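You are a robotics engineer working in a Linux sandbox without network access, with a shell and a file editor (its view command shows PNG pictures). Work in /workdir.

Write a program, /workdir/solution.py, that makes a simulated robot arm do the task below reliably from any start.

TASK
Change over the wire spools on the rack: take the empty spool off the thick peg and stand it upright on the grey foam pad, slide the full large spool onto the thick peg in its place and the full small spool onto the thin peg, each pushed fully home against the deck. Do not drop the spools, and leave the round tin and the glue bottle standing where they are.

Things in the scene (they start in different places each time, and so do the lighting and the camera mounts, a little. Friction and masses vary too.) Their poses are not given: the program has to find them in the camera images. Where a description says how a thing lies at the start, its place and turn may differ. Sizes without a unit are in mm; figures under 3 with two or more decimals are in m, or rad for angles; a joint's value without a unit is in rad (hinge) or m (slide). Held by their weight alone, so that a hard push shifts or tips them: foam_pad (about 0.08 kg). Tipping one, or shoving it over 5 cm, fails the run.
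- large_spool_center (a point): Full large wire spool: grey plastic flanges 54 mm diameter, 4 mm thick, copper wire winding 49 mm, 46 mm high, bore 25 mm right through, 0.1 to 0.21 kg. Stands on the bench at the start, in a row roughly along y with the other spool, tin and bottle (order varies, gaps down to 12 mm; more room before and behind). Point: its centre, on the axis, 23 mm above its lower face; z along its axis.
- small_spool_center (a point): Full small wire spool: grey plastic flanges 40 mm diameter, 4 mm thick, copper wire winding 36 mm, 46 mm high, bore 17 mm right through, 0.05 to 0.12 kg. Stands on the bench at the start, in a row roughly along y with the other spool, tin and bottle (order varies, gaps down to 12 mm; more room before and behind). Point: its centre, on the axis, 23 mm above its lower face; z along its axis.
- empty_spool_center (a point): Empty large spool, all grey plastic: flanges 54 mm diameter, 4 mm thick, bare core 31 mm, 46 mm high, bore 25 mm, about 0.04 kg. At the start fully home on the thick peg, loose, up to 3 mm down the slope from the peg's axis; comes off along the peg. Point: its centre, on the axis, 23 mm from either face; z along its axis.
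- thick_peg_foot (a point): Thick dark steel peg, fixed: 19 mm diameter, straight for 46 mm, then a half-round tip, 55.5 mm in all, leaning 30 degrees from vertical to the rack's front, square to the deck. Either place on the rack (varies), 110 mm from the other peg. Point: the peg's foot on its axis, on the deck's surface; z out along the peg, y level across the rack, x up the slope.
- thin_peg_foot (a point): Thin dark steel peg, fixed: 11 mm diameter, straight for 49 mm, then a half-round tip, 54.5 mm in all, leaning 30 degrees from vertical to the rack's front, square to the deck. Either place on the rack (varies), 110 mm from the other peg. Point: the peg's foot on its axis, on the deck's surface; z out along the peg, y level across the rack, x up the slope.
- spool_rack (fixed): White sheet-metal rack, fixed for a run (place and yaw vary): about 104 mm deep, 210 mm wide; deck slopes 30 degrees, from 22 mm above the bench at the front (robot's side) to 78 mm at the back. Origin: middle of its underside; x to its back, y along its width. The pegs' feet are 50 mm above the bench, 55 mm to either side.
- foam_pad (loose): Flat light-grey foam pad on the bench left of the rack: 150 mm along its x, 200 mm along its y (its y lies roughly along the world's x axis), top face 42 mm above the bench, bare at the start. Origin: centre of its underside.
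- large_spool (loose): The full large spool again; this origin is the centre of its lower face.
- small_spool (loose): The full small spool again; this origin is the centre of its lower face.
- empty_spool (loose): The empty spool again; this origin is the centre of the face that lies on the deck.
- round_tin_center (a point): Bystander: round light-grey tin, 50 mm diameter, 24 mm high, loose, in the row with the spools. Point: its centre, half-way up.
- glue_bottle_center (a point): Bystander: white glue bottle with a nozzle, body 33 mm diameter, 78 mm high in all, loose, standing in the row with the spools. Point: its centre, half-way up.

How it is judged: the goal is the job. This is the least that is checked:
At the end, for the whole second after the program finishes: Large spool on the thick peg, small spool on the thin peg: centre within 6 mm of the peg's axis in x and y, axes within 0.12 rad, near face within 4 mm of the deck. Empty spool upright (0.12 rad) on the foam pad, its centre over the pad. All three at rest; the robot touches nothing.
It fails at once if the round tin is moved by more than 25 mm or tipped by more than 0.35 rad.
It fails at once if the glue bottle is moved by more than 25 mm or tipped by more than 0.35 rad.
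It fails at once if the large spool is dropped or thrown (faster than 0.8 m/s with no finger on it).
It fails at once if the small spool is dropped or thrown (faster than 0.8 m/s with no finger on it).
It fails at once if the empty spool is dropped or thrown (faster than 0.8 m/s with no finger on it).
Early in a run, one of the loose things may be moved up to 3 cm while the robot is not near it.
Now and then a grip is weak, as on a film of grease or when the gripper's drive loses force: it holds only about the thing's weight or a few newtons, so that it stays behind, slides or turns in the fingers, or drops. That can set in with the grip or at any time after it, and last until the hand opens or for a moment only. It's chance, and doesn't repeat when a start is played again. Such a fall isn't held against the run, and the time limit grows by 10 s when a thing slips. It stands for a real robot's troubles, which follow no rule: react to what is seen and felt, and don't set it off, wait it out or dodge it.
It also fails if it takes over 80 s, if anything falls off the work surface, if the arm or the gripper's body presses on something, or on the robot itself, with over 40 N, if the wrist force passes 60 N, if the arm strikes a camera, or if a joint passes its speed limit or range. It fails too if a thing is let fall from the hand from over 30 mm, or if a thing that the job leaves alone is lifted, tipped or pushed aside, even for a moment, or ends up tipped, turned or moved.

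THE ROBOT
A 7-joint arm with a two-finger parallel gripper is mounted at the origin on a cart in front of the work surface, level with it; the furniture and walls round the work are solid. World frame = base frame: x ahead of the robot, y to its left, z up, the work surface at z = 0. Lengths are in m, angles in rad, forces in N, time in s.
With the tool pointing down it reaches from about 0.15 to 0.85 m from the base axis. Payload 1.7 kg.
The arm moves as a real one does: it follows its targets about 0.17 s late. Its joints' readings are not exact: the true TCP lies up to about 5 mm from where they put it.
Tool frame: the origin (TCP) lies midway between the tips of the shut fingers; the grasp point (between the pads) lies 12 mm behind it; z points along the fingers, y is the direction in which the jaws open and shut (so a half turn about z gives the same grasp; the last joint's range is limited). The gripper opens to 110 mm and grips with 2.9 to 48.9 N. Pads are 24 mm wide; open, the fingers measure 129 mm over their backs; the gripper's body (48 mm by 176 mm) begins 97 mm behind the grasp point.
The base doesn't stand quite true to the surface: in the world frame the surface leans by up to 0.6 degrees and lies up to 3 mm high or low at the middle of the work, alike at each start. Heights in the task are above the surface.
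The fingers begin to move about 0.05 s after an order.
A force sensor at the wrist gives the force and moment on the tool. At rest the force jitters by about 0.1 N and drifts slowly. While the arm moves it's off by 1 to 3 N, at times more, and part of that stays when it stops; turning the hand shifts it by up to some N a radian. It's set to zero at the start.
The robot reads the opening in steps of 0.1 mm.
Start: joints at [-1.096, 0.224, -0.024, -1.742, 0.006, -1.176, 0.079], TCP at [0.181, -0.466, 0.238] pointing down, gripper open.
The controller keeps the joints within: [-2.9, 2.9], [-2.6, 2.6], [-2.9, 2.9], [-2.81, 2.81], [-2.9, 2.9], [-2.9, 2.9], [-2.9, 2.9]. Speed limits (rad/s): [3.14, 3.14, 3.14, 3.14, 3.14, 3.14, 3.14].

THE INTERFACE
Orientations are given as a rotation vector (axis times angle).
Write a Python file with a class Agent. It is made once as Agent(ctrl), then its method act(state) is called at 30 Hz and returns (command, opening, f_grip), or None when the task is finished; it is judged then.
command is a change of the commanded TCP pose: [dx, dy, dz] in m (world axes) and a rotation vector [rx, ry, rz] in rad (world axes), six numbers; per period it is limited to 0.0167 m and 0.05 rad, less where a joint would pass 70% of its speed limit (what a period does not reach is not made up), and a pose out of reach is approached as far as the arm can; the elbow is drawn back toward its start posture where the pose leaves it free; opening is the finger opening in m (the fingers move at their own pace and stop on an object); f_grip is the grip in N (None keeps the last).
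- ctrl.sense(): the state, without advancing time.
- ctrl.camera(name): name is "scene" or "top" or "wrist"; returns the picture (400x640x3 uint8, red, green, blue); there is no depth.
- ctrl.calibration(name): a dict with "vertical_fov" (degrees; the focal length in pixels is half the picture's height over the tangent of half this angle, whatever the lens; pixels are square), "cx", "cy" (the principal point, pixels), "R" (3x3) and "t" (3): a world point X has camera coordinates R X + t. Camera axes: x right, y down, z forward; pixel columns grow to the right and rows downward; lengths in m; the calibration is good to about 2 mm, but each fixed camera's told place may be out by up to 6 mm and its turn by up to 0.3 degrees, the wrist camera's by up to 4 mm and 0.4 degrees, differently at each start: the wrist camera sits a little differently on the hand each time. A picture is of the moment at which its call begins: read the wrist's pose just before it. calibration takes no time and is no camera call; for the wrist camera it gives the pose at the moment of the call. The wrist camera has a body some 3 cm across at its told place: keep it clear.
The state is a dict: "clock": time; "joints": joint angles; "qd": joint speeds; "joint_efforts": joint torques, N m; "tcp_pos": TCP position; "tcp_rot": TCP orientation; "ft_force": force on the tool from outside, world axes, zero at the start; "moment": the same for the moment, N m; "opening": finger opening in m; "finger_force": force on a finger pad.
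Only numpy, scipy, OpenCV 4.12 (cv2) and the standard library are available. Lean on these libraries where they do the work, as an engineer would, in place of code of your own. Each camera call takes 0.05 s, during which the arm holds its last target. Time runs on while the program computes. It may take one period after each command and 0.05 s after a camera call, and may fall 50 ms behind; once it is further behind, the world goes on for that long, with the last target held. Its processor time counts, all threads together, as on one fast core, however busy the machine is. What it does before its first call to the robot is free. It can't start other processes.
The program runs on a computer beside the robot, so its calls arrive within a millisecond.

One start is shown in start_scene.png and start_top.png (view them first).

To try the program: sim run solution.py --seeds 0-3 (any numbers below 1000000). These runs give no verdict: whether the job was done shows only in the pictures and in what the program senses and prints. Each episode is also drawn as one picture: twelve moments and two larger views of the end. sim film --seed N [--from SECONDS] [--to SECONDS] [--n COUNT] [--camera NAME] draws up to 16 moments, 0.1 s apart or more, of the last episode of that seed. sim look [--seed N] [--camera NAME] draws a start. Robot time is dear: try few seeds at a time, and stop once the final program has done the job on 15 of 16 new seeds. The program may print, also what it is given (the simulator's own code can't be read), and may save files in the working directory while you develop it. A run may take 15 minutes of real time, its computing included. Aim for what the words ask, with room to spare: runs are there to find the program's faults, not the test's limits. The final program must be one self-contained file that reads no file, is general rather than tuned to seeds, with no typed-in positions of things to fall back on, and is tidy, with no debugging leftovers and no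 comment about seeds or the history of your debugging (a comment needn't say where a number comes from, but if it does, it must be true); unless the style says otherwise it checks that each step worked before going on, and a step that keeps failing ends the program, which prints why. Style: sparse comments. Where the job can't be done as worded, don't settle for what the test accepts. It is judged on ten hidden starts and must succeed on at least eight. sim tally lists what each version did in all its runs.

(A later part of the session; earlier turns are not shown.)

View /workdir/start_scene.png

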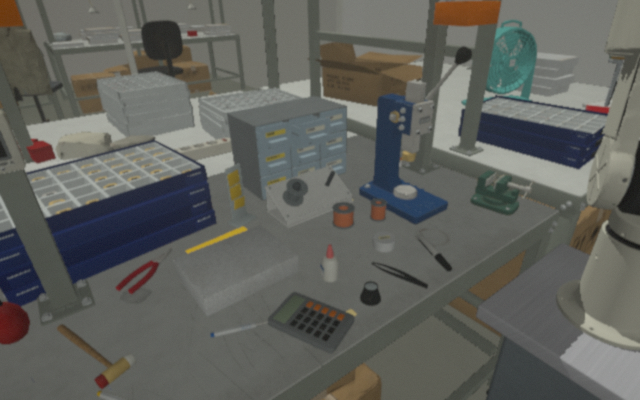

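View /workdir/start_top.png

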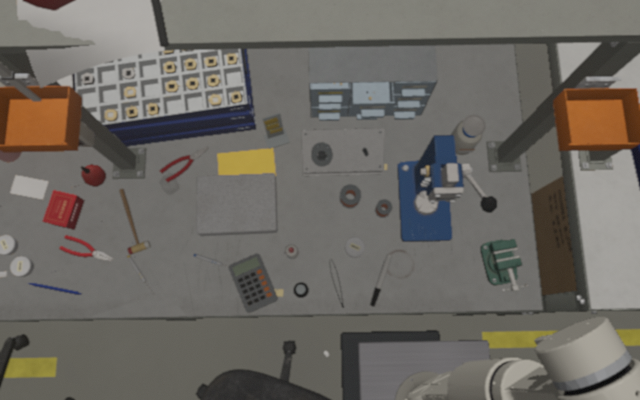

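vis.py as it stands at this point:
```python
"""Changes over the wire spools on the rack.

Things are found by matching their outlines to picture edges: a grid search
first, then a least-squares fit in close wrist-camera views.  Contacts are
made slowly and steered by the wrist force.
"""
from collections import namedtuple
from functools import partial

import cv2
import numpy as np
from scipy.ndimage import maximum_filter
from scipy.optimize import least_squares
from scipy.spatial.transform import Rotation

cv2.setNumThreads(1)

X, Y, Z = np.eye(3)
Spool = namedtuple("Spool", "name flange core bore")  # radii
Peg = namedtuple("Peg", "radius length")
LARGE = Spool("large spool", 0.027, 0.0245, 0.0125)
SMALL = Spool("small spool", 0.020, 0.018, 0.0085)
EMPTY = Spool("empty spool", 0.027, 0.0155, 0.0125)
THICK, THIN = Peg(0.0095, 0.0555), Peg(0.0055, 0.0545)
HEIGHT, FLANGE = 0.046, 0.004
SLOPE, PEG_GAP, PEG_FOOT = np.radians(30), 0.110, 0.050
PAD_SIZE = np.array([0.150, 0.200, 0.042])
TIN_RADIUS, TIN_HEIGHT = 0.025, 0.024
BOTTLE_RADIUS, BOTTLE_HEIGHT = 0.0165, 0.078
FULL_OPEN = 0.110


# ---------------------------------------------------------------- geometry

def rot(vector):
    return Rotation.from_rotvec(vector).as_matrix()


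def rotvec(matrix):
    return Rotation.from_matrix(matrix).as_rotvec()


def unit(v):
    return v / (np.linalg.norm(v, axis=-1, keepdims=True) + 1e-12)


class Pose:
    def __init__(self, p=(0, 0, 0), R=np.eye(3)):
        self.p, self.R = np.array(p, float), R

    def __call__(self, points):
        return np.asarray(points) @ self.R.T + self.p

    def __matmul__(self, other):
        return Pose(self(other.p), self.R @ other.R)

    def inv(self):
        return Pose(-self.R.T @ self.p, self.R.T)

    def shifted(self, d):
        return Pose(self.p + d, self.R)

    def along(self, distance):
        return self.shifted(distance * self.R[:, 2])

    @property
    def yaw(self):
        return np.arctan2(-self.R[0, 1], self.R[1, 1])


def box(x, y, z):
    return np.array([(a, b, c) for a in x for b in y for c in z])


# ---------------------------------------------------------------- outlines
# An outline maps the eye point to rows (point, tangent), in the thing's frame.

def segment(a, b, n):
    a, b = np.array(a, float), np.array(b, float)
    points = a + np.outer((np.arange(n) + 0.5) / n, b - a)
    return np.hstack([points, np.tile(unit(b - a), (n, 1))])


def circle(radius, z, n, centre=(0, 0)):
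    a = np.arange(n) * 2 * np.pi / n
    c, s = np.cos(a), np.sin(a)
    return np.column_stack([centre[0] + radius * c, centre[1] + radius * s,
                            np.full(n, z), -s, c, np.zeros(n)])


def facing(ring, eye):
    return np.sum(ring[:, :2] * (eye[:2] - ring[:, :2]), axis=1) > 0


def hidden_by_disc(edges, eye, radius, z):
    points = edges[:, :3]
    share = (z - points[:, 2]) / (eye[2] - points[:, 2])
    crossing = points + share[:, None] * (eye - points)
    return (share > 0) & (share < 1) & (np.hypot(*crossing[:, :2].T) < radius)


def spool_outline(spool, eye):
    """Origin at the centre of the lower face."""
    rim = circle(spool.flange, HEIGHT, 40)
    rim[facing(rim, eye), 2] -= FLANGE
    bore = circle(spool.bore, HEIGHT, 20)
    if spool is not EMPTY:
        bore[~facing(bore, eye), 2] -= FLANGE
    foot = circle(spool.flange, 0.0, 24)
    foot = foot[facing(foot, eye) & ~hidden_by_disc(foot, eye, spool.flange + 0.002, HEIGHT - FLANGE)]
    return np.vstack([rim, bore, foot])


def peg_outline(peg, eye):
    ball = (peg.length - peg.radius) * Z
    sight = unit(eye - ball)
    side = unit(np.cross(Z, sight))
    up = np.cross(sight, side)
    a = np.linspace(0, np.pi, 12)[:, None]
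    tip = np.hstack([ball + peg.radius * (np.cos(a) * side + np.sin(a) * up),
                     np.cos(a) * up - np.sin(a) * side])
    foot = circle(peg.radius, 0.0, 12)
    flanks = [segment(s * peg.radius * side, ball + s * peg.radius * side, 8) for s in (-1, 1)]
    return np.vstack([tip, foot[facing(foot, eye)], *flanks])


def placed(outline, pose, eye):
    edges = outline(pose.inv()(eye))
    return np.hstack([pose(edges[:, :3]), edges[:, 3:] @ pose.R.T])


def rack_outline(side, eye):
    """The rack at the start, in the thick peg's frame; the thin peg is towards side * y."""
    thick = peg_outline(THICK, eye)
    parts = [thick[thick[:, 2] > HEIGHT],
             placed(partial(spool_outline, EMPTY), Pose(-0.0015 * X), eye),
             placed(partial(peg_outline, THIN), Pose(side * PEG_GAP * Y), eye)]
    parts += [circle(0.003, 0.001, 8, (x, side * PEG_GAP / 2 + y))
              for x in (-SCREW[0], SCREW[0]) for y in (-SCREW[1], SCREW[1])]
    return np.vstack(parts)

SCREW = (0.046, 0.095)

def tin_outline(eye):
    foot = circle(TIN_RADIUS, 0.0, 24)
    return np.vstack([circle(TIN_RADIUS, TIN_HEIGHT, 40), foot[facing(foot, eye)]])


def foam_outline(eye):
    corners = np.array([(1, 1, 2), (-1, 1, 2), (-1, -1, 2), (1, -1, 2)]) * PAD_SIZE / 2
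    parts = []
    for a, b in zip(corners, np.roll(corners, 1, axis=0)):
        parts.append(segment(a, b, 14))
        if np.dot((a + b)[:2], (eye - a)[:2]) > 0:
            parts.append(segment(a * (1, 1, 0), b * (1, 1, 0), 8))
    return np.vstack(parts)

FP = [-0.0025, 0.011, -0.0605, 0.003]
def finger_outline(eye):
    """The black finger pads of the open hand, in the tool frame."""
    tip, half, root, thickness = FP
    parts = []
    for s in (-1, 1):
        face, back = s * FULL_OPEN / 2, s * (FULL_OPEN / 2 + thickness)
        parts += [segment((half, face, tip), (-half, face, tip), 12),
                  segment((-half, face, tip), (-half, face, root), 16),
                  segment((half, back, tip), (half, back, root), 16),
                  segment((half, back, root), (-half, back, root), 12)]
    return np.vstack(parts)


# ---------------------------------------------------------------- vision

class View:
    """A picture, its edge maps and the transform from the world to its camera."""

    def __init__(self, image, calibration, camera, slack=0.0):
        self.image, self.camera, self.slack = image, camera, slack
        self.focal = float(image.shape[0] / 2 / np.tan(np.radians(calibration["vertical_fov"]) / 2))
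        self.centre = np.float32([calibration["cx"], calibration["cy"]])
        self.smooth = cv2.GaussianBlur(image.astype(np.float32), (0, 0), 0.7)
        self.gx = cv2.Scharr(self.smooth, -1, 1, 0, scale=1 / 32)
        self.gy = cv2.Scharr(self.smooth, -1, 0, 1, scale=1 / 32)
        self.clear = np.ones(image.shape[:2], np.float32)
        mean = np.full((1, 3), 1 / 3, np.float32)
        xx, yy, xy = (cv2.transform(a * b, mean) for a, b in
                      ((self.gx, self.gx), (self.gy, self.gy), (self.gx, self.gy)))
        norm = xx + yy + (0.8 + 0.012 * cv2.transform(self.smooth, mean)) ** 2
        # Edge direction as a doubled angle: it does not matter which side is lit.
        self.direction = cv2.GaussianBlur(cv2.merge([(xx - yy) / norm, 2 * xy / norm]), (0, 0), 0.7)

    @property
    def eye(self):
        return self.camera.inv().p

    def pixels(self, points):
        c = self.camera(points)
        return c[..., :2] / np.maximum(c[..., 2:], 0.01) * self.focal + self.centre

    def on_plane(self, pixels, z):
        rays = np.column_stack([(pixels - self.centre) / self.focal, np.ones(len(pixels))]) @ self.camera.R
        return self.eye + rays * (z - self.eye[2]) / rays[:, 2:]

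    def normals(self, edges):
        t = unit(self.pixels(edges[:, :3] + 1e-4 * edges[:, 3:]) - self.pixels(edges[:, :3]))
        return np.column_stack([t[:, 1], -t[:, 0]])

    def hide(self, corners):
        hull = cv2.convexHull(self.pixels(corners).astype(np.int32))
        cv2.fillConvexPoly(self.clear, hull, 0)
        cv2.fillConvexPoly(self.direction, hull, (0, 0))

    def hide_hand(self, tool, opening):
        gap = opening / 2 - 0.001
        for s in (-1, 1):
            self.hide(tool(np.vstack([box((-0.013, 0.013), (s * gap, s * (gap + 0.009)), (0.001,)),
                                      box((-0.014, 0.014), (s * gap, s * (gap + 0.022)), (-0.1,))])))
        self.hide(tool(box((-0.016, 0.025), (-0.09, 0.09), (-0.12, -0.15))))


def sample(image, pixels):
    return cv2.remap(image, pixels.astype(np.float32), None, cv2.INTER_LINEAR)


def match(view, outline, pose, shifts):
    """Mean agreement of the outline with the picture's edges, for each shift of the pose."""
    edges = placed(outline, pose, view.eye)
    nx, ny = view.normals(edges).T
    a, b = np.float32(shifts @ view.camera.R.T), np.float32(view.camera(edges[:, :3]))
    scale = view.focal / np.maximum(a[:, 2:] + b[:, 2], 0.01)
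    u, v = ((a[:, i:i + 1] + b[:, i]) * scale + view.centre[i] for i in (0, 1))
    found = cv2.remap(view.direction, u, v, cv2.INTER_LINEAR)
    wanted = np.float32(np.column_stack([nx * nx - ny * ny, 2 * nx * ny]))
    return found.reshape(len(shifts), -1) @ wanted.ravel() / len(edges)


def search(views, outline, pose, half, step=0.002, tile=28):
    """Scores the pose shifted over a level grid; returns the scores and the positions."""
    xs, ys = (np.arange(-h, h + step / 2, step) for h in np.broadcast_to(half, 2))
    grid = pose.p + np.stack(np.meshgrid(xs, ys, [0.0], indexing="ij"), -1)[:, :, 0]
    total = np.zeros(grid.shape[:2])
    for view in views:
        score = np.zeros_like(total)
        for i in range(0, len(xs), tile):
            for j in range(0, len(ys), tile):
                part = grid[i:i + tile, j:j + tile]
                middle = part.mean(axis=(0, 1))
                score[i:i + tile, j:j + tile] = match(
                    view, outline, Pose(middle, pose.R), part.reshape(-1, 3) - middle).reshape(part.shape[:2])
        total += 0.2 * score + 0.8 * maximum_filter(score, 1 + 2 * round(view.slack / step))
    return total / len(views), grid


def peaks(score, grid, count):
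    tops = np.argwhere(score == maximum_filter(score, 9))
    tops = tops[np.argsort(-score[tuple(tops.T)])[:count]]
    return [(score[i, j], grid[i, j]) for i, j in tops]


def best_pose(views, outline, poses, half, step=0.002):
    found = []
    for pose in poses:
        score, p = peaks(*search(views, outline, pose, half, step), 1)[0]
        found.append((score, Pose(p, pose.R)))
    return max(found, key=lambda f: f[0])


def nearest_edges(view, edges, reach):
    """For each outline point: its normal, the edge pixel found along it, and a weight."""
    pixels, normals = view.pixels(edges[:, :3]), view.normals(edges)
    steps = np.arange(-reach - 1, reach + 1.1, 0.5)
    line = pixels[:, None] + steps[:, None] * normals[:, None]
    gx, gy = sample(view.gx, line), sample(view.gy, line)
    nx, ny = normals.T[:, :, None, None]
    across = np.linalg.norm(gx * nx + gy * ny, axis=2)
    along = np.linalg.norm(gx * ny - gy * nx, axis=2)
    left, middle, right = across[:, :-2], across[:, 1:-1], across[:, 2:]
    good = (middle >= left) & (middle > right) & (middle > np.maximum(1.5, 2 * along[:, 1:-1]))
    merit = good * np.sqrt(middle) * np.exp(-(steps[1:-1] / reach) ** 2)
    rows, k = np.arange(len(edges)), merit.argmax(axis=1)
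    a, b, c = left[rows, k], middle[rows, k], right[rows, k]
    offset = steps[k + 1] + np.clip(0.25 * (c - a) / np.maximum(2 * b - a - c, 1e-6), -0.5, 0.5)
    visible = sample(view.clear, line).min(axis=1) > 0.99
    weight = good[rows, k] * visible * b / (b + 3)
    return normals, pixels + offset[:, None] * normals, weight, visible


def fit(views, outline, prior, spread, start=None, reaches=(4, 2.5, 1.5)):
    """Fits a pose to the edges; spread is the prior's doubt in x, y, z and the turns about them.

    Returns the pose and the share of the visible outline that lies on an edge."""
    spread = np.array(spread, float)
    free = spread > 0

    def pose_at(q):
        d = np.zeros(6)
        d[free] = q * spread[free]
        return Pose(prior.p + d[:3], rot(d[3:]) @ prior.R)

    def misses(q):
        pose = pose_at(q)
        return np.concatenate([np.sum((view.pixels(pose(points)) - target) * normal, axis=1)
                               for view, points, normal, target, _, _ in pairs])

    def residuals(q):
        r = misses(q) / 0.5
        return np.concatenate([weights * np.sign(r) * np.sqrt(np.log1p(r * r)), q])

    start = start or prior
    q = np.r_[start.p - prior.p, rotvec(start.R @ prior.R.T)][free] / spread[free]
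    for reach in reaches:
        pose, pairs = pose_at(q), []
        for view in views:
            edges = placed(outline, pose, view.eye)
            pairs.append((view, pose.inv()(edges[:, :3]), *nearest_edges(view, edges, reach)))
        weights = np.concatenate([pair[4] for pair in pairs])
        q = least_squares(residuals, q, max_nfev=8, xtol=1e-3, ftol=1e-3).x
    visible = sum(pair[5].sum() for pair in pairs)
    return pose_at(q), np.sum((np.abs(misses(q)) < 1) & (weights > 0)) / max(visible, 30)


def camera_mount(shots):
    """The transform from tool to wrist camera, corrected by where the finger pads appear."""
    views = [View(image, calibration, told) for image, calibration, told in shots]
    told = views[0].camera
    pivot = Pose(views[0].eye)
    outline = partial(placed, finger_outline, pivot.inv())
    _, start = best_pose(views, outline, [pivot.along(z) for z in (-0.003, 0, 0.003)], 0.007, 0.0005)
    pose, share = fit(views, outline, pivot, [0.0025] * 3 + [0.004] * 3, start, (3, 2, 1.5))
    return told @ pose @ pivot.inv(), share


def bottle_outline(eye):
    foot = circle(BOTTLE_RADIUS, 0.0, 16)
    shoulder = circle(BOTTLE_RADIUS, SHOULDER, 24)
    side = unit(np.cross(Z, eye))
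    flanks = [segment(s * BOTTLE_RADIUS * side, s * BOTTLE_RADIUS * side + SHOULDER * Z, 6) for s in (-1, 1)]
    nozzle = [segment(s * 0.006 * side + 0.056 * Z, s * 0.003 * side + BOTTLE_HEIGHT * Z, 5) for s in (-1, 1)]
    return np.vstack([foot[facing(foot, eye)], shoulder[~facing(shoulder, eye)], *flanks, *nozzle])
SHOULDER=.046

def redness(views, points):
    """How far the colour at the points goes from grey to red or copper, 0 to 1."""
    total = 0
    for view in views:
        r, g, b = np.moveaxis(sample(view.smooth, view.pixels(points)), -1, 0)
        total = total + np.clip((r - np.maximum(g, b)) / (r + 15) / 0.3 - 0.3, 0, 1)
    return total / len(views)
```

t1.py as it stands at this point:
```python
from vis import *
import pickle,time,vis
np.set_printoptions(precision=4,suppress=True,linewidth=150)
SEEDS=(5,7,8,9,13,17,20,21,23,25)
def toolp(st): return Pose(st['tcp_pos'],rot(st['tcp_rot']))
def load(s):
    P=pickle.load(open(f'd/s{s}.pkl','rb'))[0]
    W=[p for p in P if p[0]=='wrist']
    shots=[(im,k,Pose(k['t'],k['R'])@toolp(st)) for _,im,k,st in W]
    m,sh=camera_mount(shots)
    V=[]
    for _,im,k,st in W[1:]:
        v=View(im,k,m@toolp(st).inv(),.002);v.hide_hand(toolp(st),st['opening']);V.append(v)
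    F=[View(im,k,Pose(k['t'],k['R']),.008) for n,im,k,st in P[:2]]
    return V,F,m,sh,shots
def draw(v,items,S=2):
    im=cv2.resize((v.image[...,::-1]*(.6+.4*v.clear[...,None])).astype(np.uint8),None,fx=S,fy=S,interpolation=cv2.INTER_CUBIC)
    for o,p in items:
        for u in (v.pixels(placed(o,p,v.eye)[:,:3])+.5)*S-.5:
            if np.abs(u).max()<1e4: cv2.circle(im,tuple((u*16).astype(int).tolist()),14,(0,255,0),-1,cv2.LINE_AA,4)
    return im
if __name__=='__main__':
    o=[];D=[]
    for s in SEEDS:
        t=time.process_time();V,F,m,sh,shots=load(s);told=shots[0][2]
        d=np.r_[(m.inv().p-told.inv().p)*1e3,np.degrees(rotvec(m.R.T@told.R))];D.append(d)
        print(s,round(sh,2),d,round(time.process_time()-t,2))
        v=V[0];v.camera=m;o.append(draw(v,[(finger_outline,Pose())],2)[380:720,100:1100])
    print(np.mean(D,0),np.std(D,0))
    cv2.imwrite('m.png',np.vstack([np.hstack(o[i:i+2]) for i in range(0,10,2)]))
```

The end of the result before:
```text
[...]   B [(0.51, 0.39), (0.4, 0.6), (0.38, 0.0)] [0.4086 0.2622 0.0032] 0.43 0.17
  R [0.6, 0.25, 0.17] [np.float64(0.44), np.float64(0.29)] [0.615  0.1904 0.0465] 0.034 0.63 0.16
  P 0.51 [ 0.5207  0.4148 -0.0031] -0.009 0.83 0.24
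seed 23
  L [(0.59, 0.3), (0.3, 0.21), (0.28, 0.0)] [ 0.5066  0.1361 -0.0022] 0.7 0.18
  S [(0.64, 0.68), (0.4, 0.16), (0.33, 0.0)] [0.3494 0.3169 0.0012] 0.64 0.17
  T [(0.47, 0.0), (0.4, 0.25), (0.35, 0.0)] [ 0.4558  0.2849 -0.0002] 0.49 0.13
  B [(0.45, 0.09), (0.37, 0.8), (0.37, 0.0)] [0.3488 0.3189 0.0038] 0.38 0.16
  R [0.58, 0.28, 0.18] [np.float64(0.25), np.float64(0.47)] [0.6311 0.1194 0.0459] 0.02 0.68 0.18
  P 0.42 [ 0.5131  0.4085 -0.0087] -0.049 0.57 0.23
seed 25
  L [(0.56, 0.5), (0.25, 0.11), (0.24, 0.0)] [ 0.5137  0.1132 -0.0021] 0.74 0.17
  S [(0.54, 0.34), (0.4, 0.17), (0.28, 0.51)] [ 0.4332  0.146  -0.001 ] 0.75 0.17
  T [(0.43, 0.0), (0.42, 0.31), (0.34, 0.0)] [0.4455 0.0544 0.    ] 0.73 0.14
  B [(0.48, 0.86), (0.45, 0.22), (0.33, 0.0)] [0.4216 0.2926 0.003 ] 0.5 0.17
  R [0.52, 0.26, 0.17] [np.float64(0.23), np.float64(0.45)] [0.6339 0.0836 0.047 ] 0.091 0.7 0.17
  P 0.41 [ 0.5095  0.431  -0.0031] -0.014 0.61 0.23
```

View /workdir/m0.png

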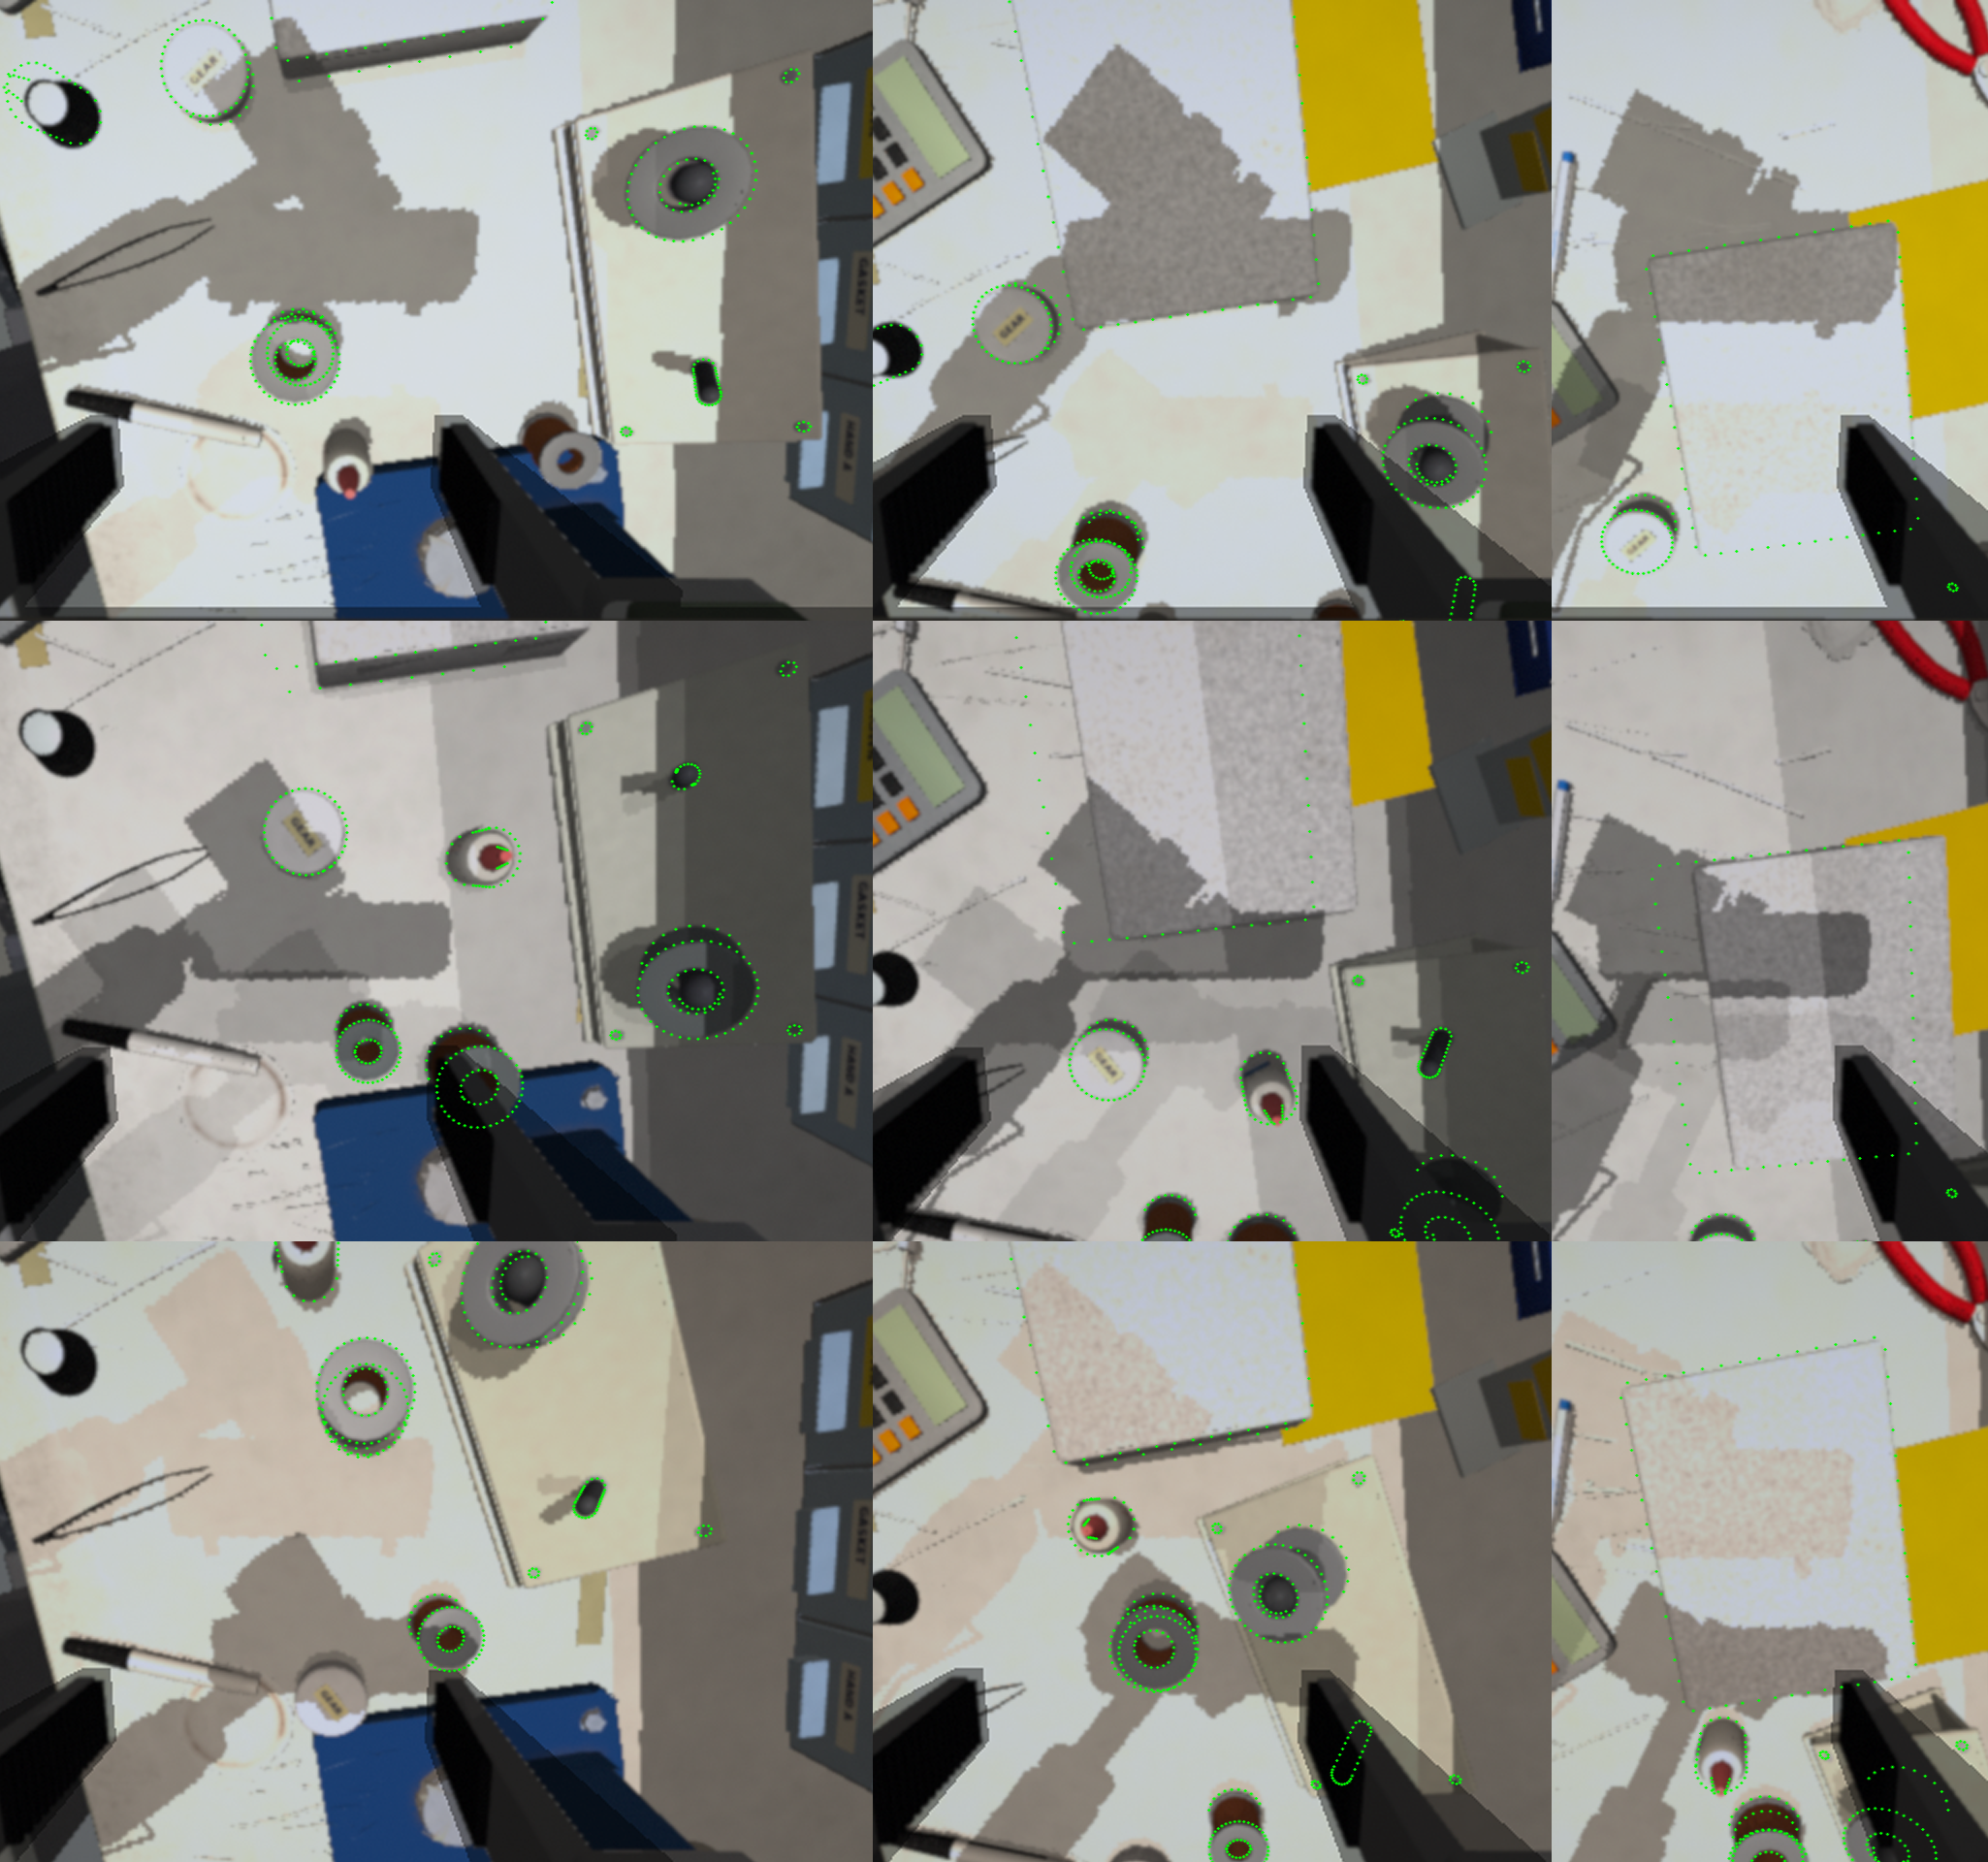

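```bash
cd /workdir; python3 - <<'E'
s=open('vis.py').read()
s=s[:s.index("\n\ndef bottle_outline")]
s=s.replace("from functools import partial\n","from functools import partial\nfrom itertools import combinations, product\n")
s=s.replace("import maximum_filter","import maximum_filter, uniform_filter1d")
s=s.replace("SCREW = (0.046, 0.095)\n","").replace("PAD_SIZE =","SCREW = (0.046, 0.095)\nRACK_SIZE = np.array([0.104, 0.210])\nPAD_SIZE =")
s=s.replace("FP = [-0.0025, 0.011, -0.0605, 0.003]\n","\n").replace("= FP","= -0.0025, 0.011, -0.0605, 0.003")
s=s.replace("BOTTLE_RADIUS, BOTTLE_HEIGHT = 0.0165, 0.078","BOTTLE_RADIUS, BOTTLE_SHOULDER, BOTTLE_HEIGHT = 0.0165, 0.042, 0.078")
s=s.replace('''def foam_outline''','''def bottle_outline(eye):
    foot = circle(BOTTLE_RADIUS, 0.0, 16)
    shoulder = circle(BOTTLE_RADIUS, BOTTLE_SHOULDER, 24)
    side = unit(np.cross(Z, eye))
    parts = [foot[facing(foot, eye)], shoulder[~facing(shoulder, eye)]]
    for s in (-side, side):
        parts += [segment(BOTTLE_RADIUS * s, BOTTLE_RADIUS * s + BOTTLE_SHOULDER * Z, 6),
                  segment(0.007 * s + 0.056 * Z, 0.003 * s + BOTTLE_HEIGHT * Z, 5)]
    return np.vstack(parts)


def foam_outline''')
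s=s.replace('''        self.clear = np.ones(image.shape[:2], np.float32)
''','''        r, g, b = cv2.split(self.smooth)
        self.red = cv2.dilate(np.clip((r - np.maximum(g, b)) / (r + 15) / 0.3 - 0.4, 0, 1), np.ones((7, 7)))
''')
s=s.replace('''        # Edge direction as a doubled angle: it does not matter which side is lit.
        self.direction = cv2.GaussianBlur(cv2.merge([(xx - yy) / norm, 2 * xy / norm]), (0, 0), 0.7)
''','''        # Edge direction as a doubled angle (either side may be the lit one), then visibility.
        self.edges = cv2.GaussianBlur(
            cv2.merge([(xx - yy) / norm, 2 * xy / norm, np.ones_like(norm)]), (0, 0), 0.7)
''')
s=s.replace('''        cv2.fillConvexPoly(self.clear, hull, 0)
        cv2.fillConvexPoly(self.direction, hull, (0, 0))
''','''        cv2.fillConvexPoly(self.edges, hull, (0, 0, 0))
''')
s=s.replace("sample(view.clear, line).min(axis=1)","sample(view.edges, line)[..., 2].min(axis=1)")
a=s.index("def match(");b=s.index("def peaks(")
s=s[:a]+'''def match(view, outline, pose, shifts):
    """Edge agreement and visible share of the outline, for each shift of the pose."""
    edges = placed(outline, pose, view.eye)
    nx, ny = view.normals(edges).T
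    a, b = np.float32(shifts @ view.camera.R.T), np.float32(view.camera(edges[:, :3]))
    scale = view.focal / np.maximum(a[:, 2:] + b[:, 2], 0.01)
    u, v = ((a[:, i:i + 1] + b[:, i]) * scale + view.centre[i] for i in (0, 1))
    found = cv2.remap(view.edges, u, v, cv2.INTER_LINEAR)
    weights = np.zeros((len(edges), 3, 2), np.float32)
    weights[:, 0, 0], weights[:, 1, 0], weights[:, 2, 1] = nx * nx - ny * ny, 2 * nx * ny, 1
    return found.reshape(len(shifts), -1) @ weights.reshape(-1, 2) / len(edges)


def search(views, outline, pose, half, step=0.002, tile=28):
    """Scores the pose shifted over a level grid; returns the scores and the positions."""
    xs, ys = (np.arange(-h, h + step / 2, step) for h in np.broadcast_to(half, 2))
    grid = pose.p + np.stack(np.meshgrid(xs, ys, [0.0], indexing="ij"), -1)[:, :, 0]
    agreement, seen = 0, 0.5
    for view in views:
        both = np.zeros((len(xs), len(ys), 2))
        for i, j in product(range(0, len(xs), tile), range(0, len(ys), tile)):
            part = grid[i:i + tile, j:j + tile]
            middle = part.mean(axis=(0, 1))
            both[i:i + tile, j:j + tile] = match(
                view, outline, Pose(middle, pose.R), part.reshape(-1, 3) - middle).reshape(*part.shape[:2], 2)
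        score = both[..., 0]
        agreement += 0.4 * score + 0.6 * maximum_filter(score, 1 + 2 * round(view.slack / step))
        seen += both[..., 1]
    return agreement / seen, grid


def redness(views, points):
    """How red or copper-coloured the points look, from 0 to 1."""
    red, seen = 0, 0.1
    for view in views:
        pixels = view.pixels(points)
        visible = sample(view.edges, pixels)[..., 2]
        red, seen = red + visible * sample(view.red, pixels), seen + visible
    return red / seen


'''+s[b:]
s+='''

Thing = namedtuple("Thing", "outline radius red_height")
THINGS = {LARGE: Thing(partial(spool_outline, LARGE), LARGE.flange, 0.032),
          SMALL: Thing(partial(spool_outline, SMALL), SMALL.flange, 0.032),
          EMPTY: Thing(partial(spool_outline, EMPTY), EMPTY.flange, None),
          "bottle": Thing(bottle_outline, BOTTLE_RADIUS, 0.066),
          "tin": Thing(tin_outline, TIN_RADIUS, None)}
Sighting = namedtuple("Sighting", "merit pose")
SURE = 0.45


def sightings(views, key, pose, half, count=4):
    """The likeliest places of an upright thing round a pose, best first."""
    thing = THINGS[key]
    score, grid = search(views, thing.outline, pose, half)
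    red = redness(views, grid + (thing.red_height or TIN_HEIGHT) * pose.R[:, 2])
    score *= 0.6 + 0.4 * (red if thing.red_height else 1 - red)
    found = []
    for value, p in peaks(score, grid, count):
        fitted, share = fit(views, thing.outline, Pose(p, pose.R), [0.004, 0.004, 0.003, 0, 0, 0])
        found.append(Sighting((value + share) / 2, fitted))
    return sorted(found, key=lambda s: -s.merit)


def assign(options):
    """Picks a sighting for each thing so that no two overlap."""
    def merit(choice):
        clashes = sum(np.linalg.norm((a.pose.p - b.pose.p)[:2]) < THINGS[i].radius + THINGS[j].radius - 0.006
                      for (i, a), (j, b) in combinations(zip(options, choice), 2))
        return sum(s.merit for s in choice) - clashes
    return dict(zip(options, max(product(*options.values()), key=merit)))


def deck_turn(yaw):
    return rot(yaw * Z) @ rot(-SLOPE * Y)


def find_rack(views, centre, half):
    """The thick peg's frame, the side of the thin peg and the share of the outline seen."""
    found = []
    spool = Pose(centre + PEG_FOOT * Z, deck_turn(0))
    for _, p in peaks(*search(views, THINGS[EMPTY].outline, spool, half), 2):
        turned = [Pose(p, deck_turn(yaw)) for yaw in np.arange(-0.52, 0.53, 0.04)]
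        found += [(*best_pose(views, partial(rack_outline, side), turned, 0.01), side) for side in (-1, 1)]
    _, pose, side = max(found, key=lambda f: f[0])
    pose, share = fit(views, partial(rack_outline, side), pose, [0.005, 0.005, 0.004, 0, 0, 0.05])
    return pose, side, share


def find_foam(views, centre, half):
    turns = np.arange(-0.2, 0.21, 0.04)
    _, pose = best_pose(views, foam_outline, [Pose(centre, rot(a * Z)) for a in np.r_[turns, turns + np.pi / 2]],
                        half, 0.003)
    return fit(views, foam_outline, pose, [0.005, 0.005, 0.003, 0, 0, 0.05])
'''
open('vis.py','w').write(s)
E
sed -i 's/v.clear\[...,None\]/v.edges[...,2:]/' t1.py
cat > t2.py <<'E'
from t1 import *
for s in SEEDS:
    V,F,m,sh,shots=load(s);print('seed',s);t=time.process_time()
    o={k:sightings(V,k,Pose((.42,.2,0)),(.15,.22)) for k in (LARGE,SMALL,'bottle','tin')}
    a=assign(o)
    for k in o: print('  ',str(k)[:20],a[k].pose.p,round(a[k].merit,2),[round(float(x.merit),2) for x in o[k]])
    t1=time.process_time();p,sd,sh=find_rack(V[:2],np.array([.58,.2,0]),(.12,.2));print('  R',p.p,p.yaw,sd,sh)
    t2=time.process_time();p,sh=find_foam(V[1:],np.array([.48,.47,0]),(.11,.14));print('  P',p.p,p.yaw,sh,np.diff([t,t1,t2,time.process_time()]))
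E
python3 t2.py
```

```text
seed 5
   Spool(name='large sp [0.3959 0.1303 0.0024] 0.62 [0.62, 0.35, 0.24, 0.2]
   Spool(name='small sp [ 0.5606  0.0384 -0.0009] 0.55 [0.55, 0.33, 0.33, 0.28]
   bottle [ 0.4174  0.0516 -0.0028] 0.58 [0.58, 0.35, 0.27, 0.22]
   tin [ 0.3698  0.303  -0.001 ] 0.62 [0.62, 0.45, 0.29, 0.28]
  R [0.6323 0.1994 0.0462] 0.08809860092954092 -1 0.6179245283018868
  P [ 0.4882  0.3954 -0.0024] -0.001708421464039802 0.8705882352941177 [0.6075 0.2582 0.4339]
seed 7
   Spool(name='large sp [ 0.5038  0.0477 -0.0025] 0.43 [0.43, 0.31, 0.22, 0.2]
   Spool(name='small sp [ 0.4365  0.0832 -0.0004] 0.61 [0.61, 0.34, 0.33, 0.27]
   bottle [0.5219 0.189  0.0003] 0.7 [0.7, 0.46, 0.3, 0.22]
   tin [0.4186 0.2201 0.0005] 0.65 [0.65, 0.4, 0.31, 0.25]
  R [0.6379 0.1051 0.0459] 0.0567268223487124 1 0.6802030456852792
  P [ 0.5166  0.4016 -0.0025] -0.02651510798117292 0.7294117647058823 [0.6225 0.2669 0.4213]
seed 8
   Spool(name='large sp [0.4565 0.2463 0.0017] 0.61 [0.61, 0.28, 0.26, 0.23]
   Spool(name='small sp [ 0.4902  0.0972 -0.0013] 0.67 [0.67, 0.33, 0.31, 0.29]
   bottle [0.436  0.3245 0.0031] 0.62 [0.62, 0.32, 0.29, 0.21]
   tin [ 0.4098  0.0586 -0.0012] 0.61 [0.61, 0.47, 0.36, 0.29]
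  R [0.5538 0.2829 0.0468] 0.23649155860379412 -1 0.665158371040724
  P [ 0.4906  0.4614 -0.0022] 0.026094090149716 0.7415730337078652 [0.6015 0.2622 0.4409]
seed 9
   Spool(name='large sp [ 0.4448  0.1284 -0.0015] 0.58 [0.58, 0.24, 0.22, 0.21]
   Spool(name='small sp [ 0.3905  0.144  -0.0031] 0.54 [0.54, 0.29, 0.25, 0.25]
   bottle [0.4035 0.35   0.0021] 0.6 [0.6, 0.36, 0.21, 0.21]
   tin [ 0.3966  0.2629 -0.0006] 0.58 [0.58, 0.38, 0.34, 0.25]
  R [0.5581 0.2022 0.0476] 0.23650959453811446 -1 0.7075471698113207
  P [ 0.5358  0.4073 -0.0027] -0.024182230565429844 0.7682926829268293 [0.5902 0.2636 0.4076]
seed 13
   Spool(name='large sp [ 0.4627  0.2133 -0.0019] 0.5 [0.5, 0.31, 0.2, 0.15]
   Spool(name='small sp [0.5202 0.0587 0.0038] 0.55 [0.55, 0.3, 0.27, 0.2]
   bottle [0.461  0.2906 0.0005] 0.47 [0.47, 0.38, 0.26, 0.2]
   tin [ 0.3675  0.2845 -0.0022] 0.57 [0.57, 0.39, 0.37, 0.34]
  R [0.5828 0.1702 0.0466] 0.07007533806529423 1 0.6614583333333334
  P [ 0.4966  0.4757 -0.0032] -0.026480569989312065 0.6741573033707865 [0.5763 0.2695 0.3982]
seed 17
   Spool(name='large sp [ 0.4349  0.1338 -0.0015] 0.55 [0.55, 0.23, 0.19, 0.15]
   Spool(name='small sp [0.5106 0.231  0.0025] 0.39 [0.39, 0.34, 0.32, 0.27]
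   bottle [0.4631 0.0545 0.0032] 0.53 [0.53, 0.25, 0.24, 0.21]
   tin [ 0.4225  0.2582 -0.0014] 0.52 [0.52, 0.41, 0.3, 0.27]
  R [0.5998 0.1996 0.0468] 0.11821685109544228 -1 0.6610169491525424
  P [ 0.5033  0.3809 -0.0028] -0.03715278081553572 0.6595744680851063 [0.5988 0.2546 0.3946]
seed 20
   Spool(name='large sp [0.414  0.1649 0.0014] 0.54 [0.54, 0.17, 0.16, 0.15]
   Spool(name='small sp [0.4626 0.254  0.0045] 0.39 [0.39, 0.31, 0.27, 0.22]
   bottle [0.4473 0.34   0.0016] 0.44 [0.44, 0.23, 0.2, 0.19]
   tin [ 0.3847  0.2883 -0.0002] 0.54 [0.54, 0.37, 0.36, 0.26]
  R [0.6118 0.1956 0.0469] 0.1713830942299048 -1 0.5721925133689839
  P [ 0.4884  0.465  -0.0062] -0.008123113511870709 0.6853932584269663 [0.5468 0.243  0.4024]
seed 21
   Spool(name='large sp [ 0.4546  0.0471 -0.0006] 0.57 [0.57, 0.25, 0.23, 0.18]
   Spool(name='small sp [0.4055 0.2632 0.0029] 0.64 [0.64, 0.33, 0.25, 0.23]
   bottle [ 0.4528  0.1192 -0.0001] 0.69 [0.69, 0.4, 0.31, 0.22]
   tin [0.4725 0.2383 0.0013] 0.57 [0.57, 0.38, 0.31, 0.25]
  R [0.615  0.1904 0.0465] 0.034085318027880035 -1 0.6236559139784946
  P [ 0.5206  0.4138 -0.0038] -0.010357353857118631 0.8433734939759037 [0.5847 0.2582 0.4046]
seed 23
   Spool(name='large sp [ 0.5066  0.136  -0.0022] 0.65 [0.65, 0.23, 0.21, 0.19]
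   Spool(name='small sp [0.3494 0.3169 0.0012] 0.61 [0.61, 0.3, 0.28, 0.25]
   bottle [0.4295 0.2051 0.0043] 0.51 [0.51, 0.29, 0.25, 0.25]
   tin [ 0.4559  0.2828 -0.0038] 0.46 [0.46, 0.39, 0.29, 0.27]
  R [0.6312 0.1194 0.0458] 0.020605084351890346 1 0.68
  P [ 0.5111  0.4082 -0.0026] -0.0427233665051498 0.6904761904761905 [0.5978 0.2709 0.3978]
seed 25
   Spool(name='large sp [ 0.5137  0.1132 -0.0021] 0.67 [0.67, 0.23, 0.19, 0.18]
   Spool(name='small sp [ 0.4332  0.146  -0.001 ] 0.66 [0.66, 0.33, 0.27, 0.24]
   bottle [0.4213 0.2929 0.0032] 0.61 [0.61, 0.34, 0.22, 0.21]
   tin [0.4456 0.0543 0.    ] 0.66 [0.66, 0.37, 0.28, 0.24]
  R [0.6339 0.0836 0.0469] 0.09018340809896802 1 0.7010309278350515
  P [ 0.5097  0.4476 -0.0024] -0.014912078074010005 0.8314606741573034 [0.6072 0.2611 0.3977]
```

```bash
cd /workdir; cat > t3.py <<'E'
from t1 import *
o=[]
for s,p in ((17,[0.5106,0.231,0.0025]),(20,[0.4626,0.254,0.0045]),(13,[0.5202,0.0587,0.0038]),(21,[0.4055,0.2632,0.0029])):
    V,F,m,sh,shots=load(s);ol=THINGS[SMALL].outline;r=[]
    print(s,fit(V,ol,Pose(p),[.004,.004,.003,0,0,0])[1])
    for v in V:
        q,sh=fit([v],ol,Pose(np.array(p)*[1,1,0]),[.004,.004,.0001,0,0,0]);print('  ',q.p,sh)
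        u=(v.pixels(np.array(p)+.03*Z)*6).astype(int);im=cv2.copyMakeBorder(draw(v,[(ol,Pose(p))],6),900,900,900,900,0)
        r.append(im[u[1]+700:u[1]+1100,u[0]+700:u[0]+1100])
    o.append(np.hstack(r))
cv2.imwrite('m.png',np.vstack(o))
E
python3 t3.py
```

View /workdir/m.png

```text
17 0.4425287356321839
   [0.5127 0.2235 0.    ] 0.14285714285714285
   [ 0.5104  0.2308 -0.    ] 0.7
   [ 0.5111  0.2291 -0.    ] 0.7878787878787878
20 0.41708542713567837
   [0.4647 0.2536 0.    ] 0.08695652173913043
   [ 0.4617  0.2532 -0.    ] 0.7428571428571429
   [0.4633 0.2503 0.    ] 0.65
13 0.5866666666666667
   [ 0.5207  0.0578 -0.    ] 0.7391304347826086
   [0.5216 0.0553 0.    ] 0.7
   [0.5202 0.0587 0.    ] 0.0
21 0.6733668341708543
   [ 0.4049  0.2641 -0.    ] 0.7391304347826086
   [ 0.4049  0.2627 -0.    ] 0.6714285714285714
   [ 0.4057  0.2608 -0.    ] 0.7333333333333333
```

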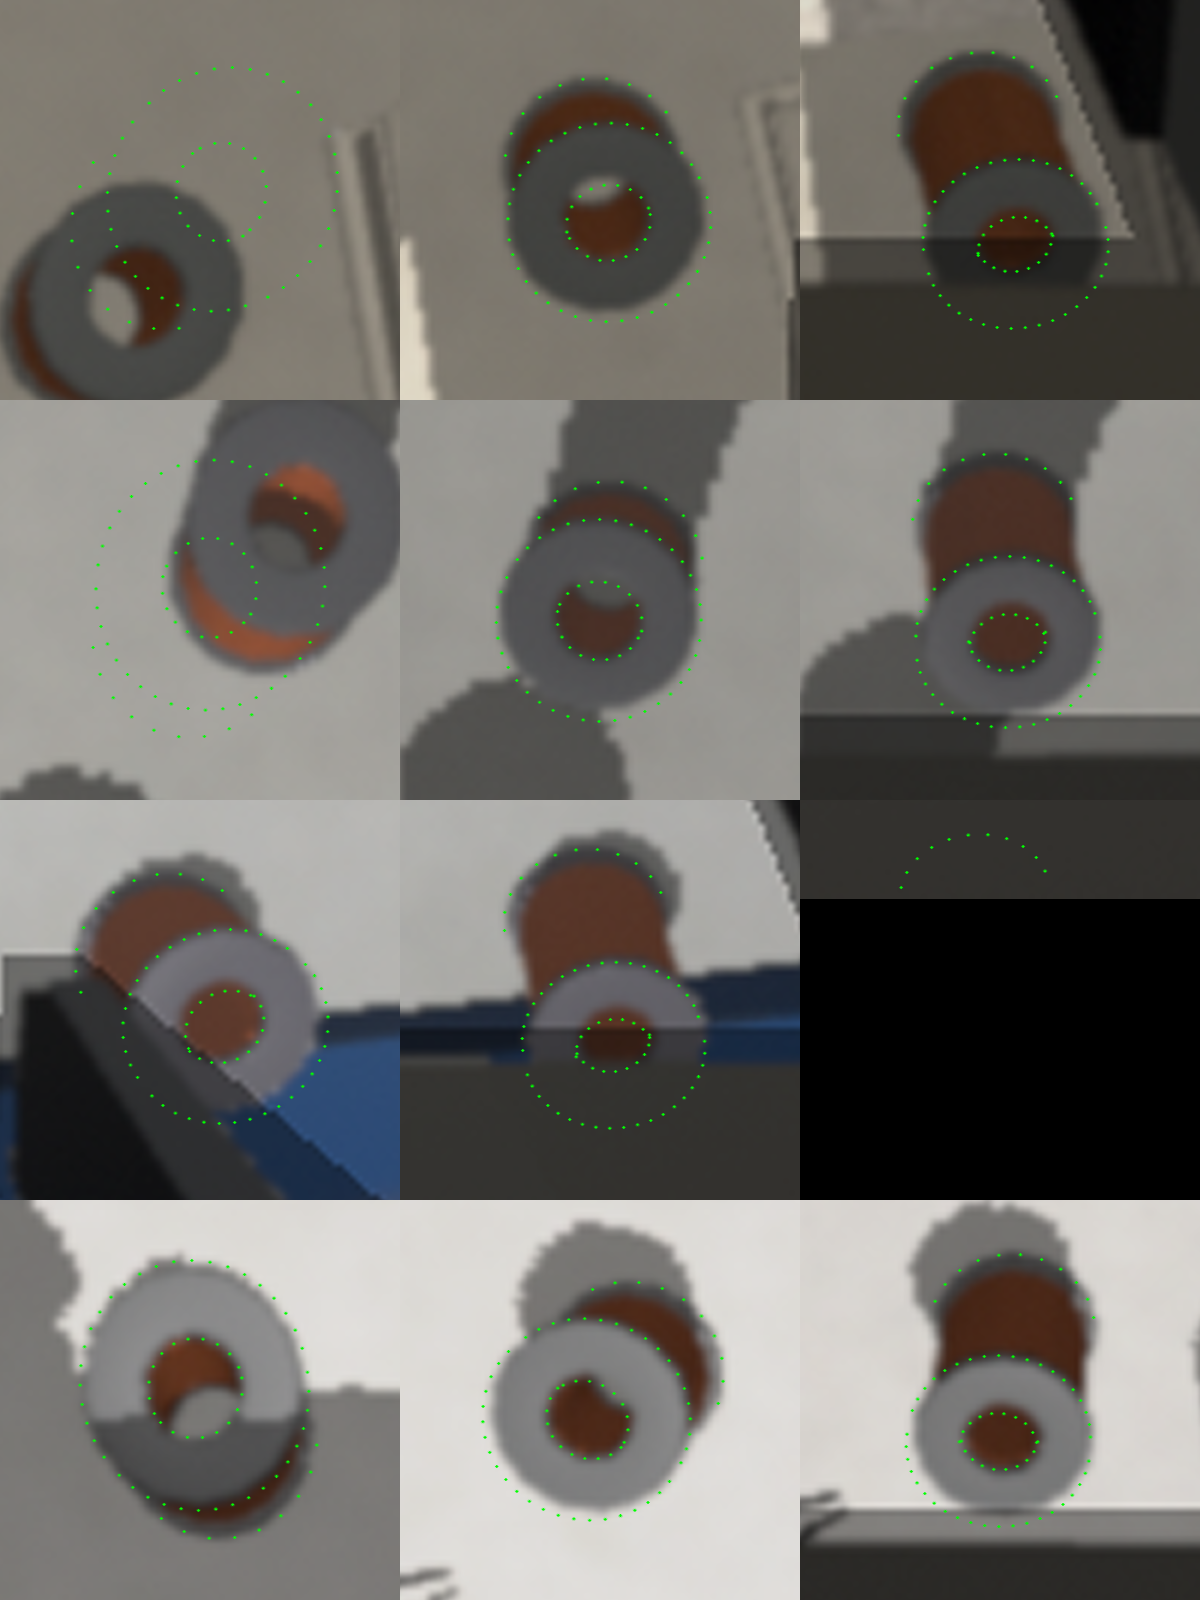

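```bash
cd /workdir; cat > t4.py <<'E'
from t1 import *
import collections
R=collections.defaultdict(list)
for s in SEEDS:
    V,F,m,sh,shots=load(s)
    a=assign({k:sightings(V,k,Pose((.42,.2,0)),(.15,.22)) for k in (LARGE,SMALL,'bottle','tin')})
    p,sd,sh=find_rack(V[:2],np.array([.58,.2,0]),(.12,.2))
    for k,pose in ((LARGE,a[LARGE].pose),(SMALL,a[SMALL].pose),(EMPTY,p)):
      for v in V[:2]:
        ol=THINGS[k].outline;q,sh=fit([v],ol,pose,[.004,.004,0,0,0,0])
        e=placed(ol,q,v.eye);n,t,w,vis_=nearest_edges(v,e,1.5)
        if vis_.mean()<.9 or sh<.5: continue
        r=((t-v.pixels(e[:,:3]))*n).sum(1);out=np.sign(((v.pixels(e[:,:3])-v.pixels(q([0,0,.046])))*n).sum(1));r*=out
        sc=v.camera(q([0,0,.046]))[2]/v.focal*1e3
        R[k.name].append([np.median(r[:40][w[:40]>0]),np.median(r[40:60][w[40:60]>0]),sc])
for k in R: print(k,np.median(R[k],0),np.std(R[k],0),len(R[k]))
E
python3 t4.py
```

```text
large spool [-0.6245  0.4087  1.1866] [0.2539 0.2286 0.0719] 15
empty spool [-0.376   0.0303  0.9746] [0.3048 0.1738 0.0359] 10
small spool [-0.6916  0.1732  1.1809] [0.232  0.1892 0.0714] 12
```

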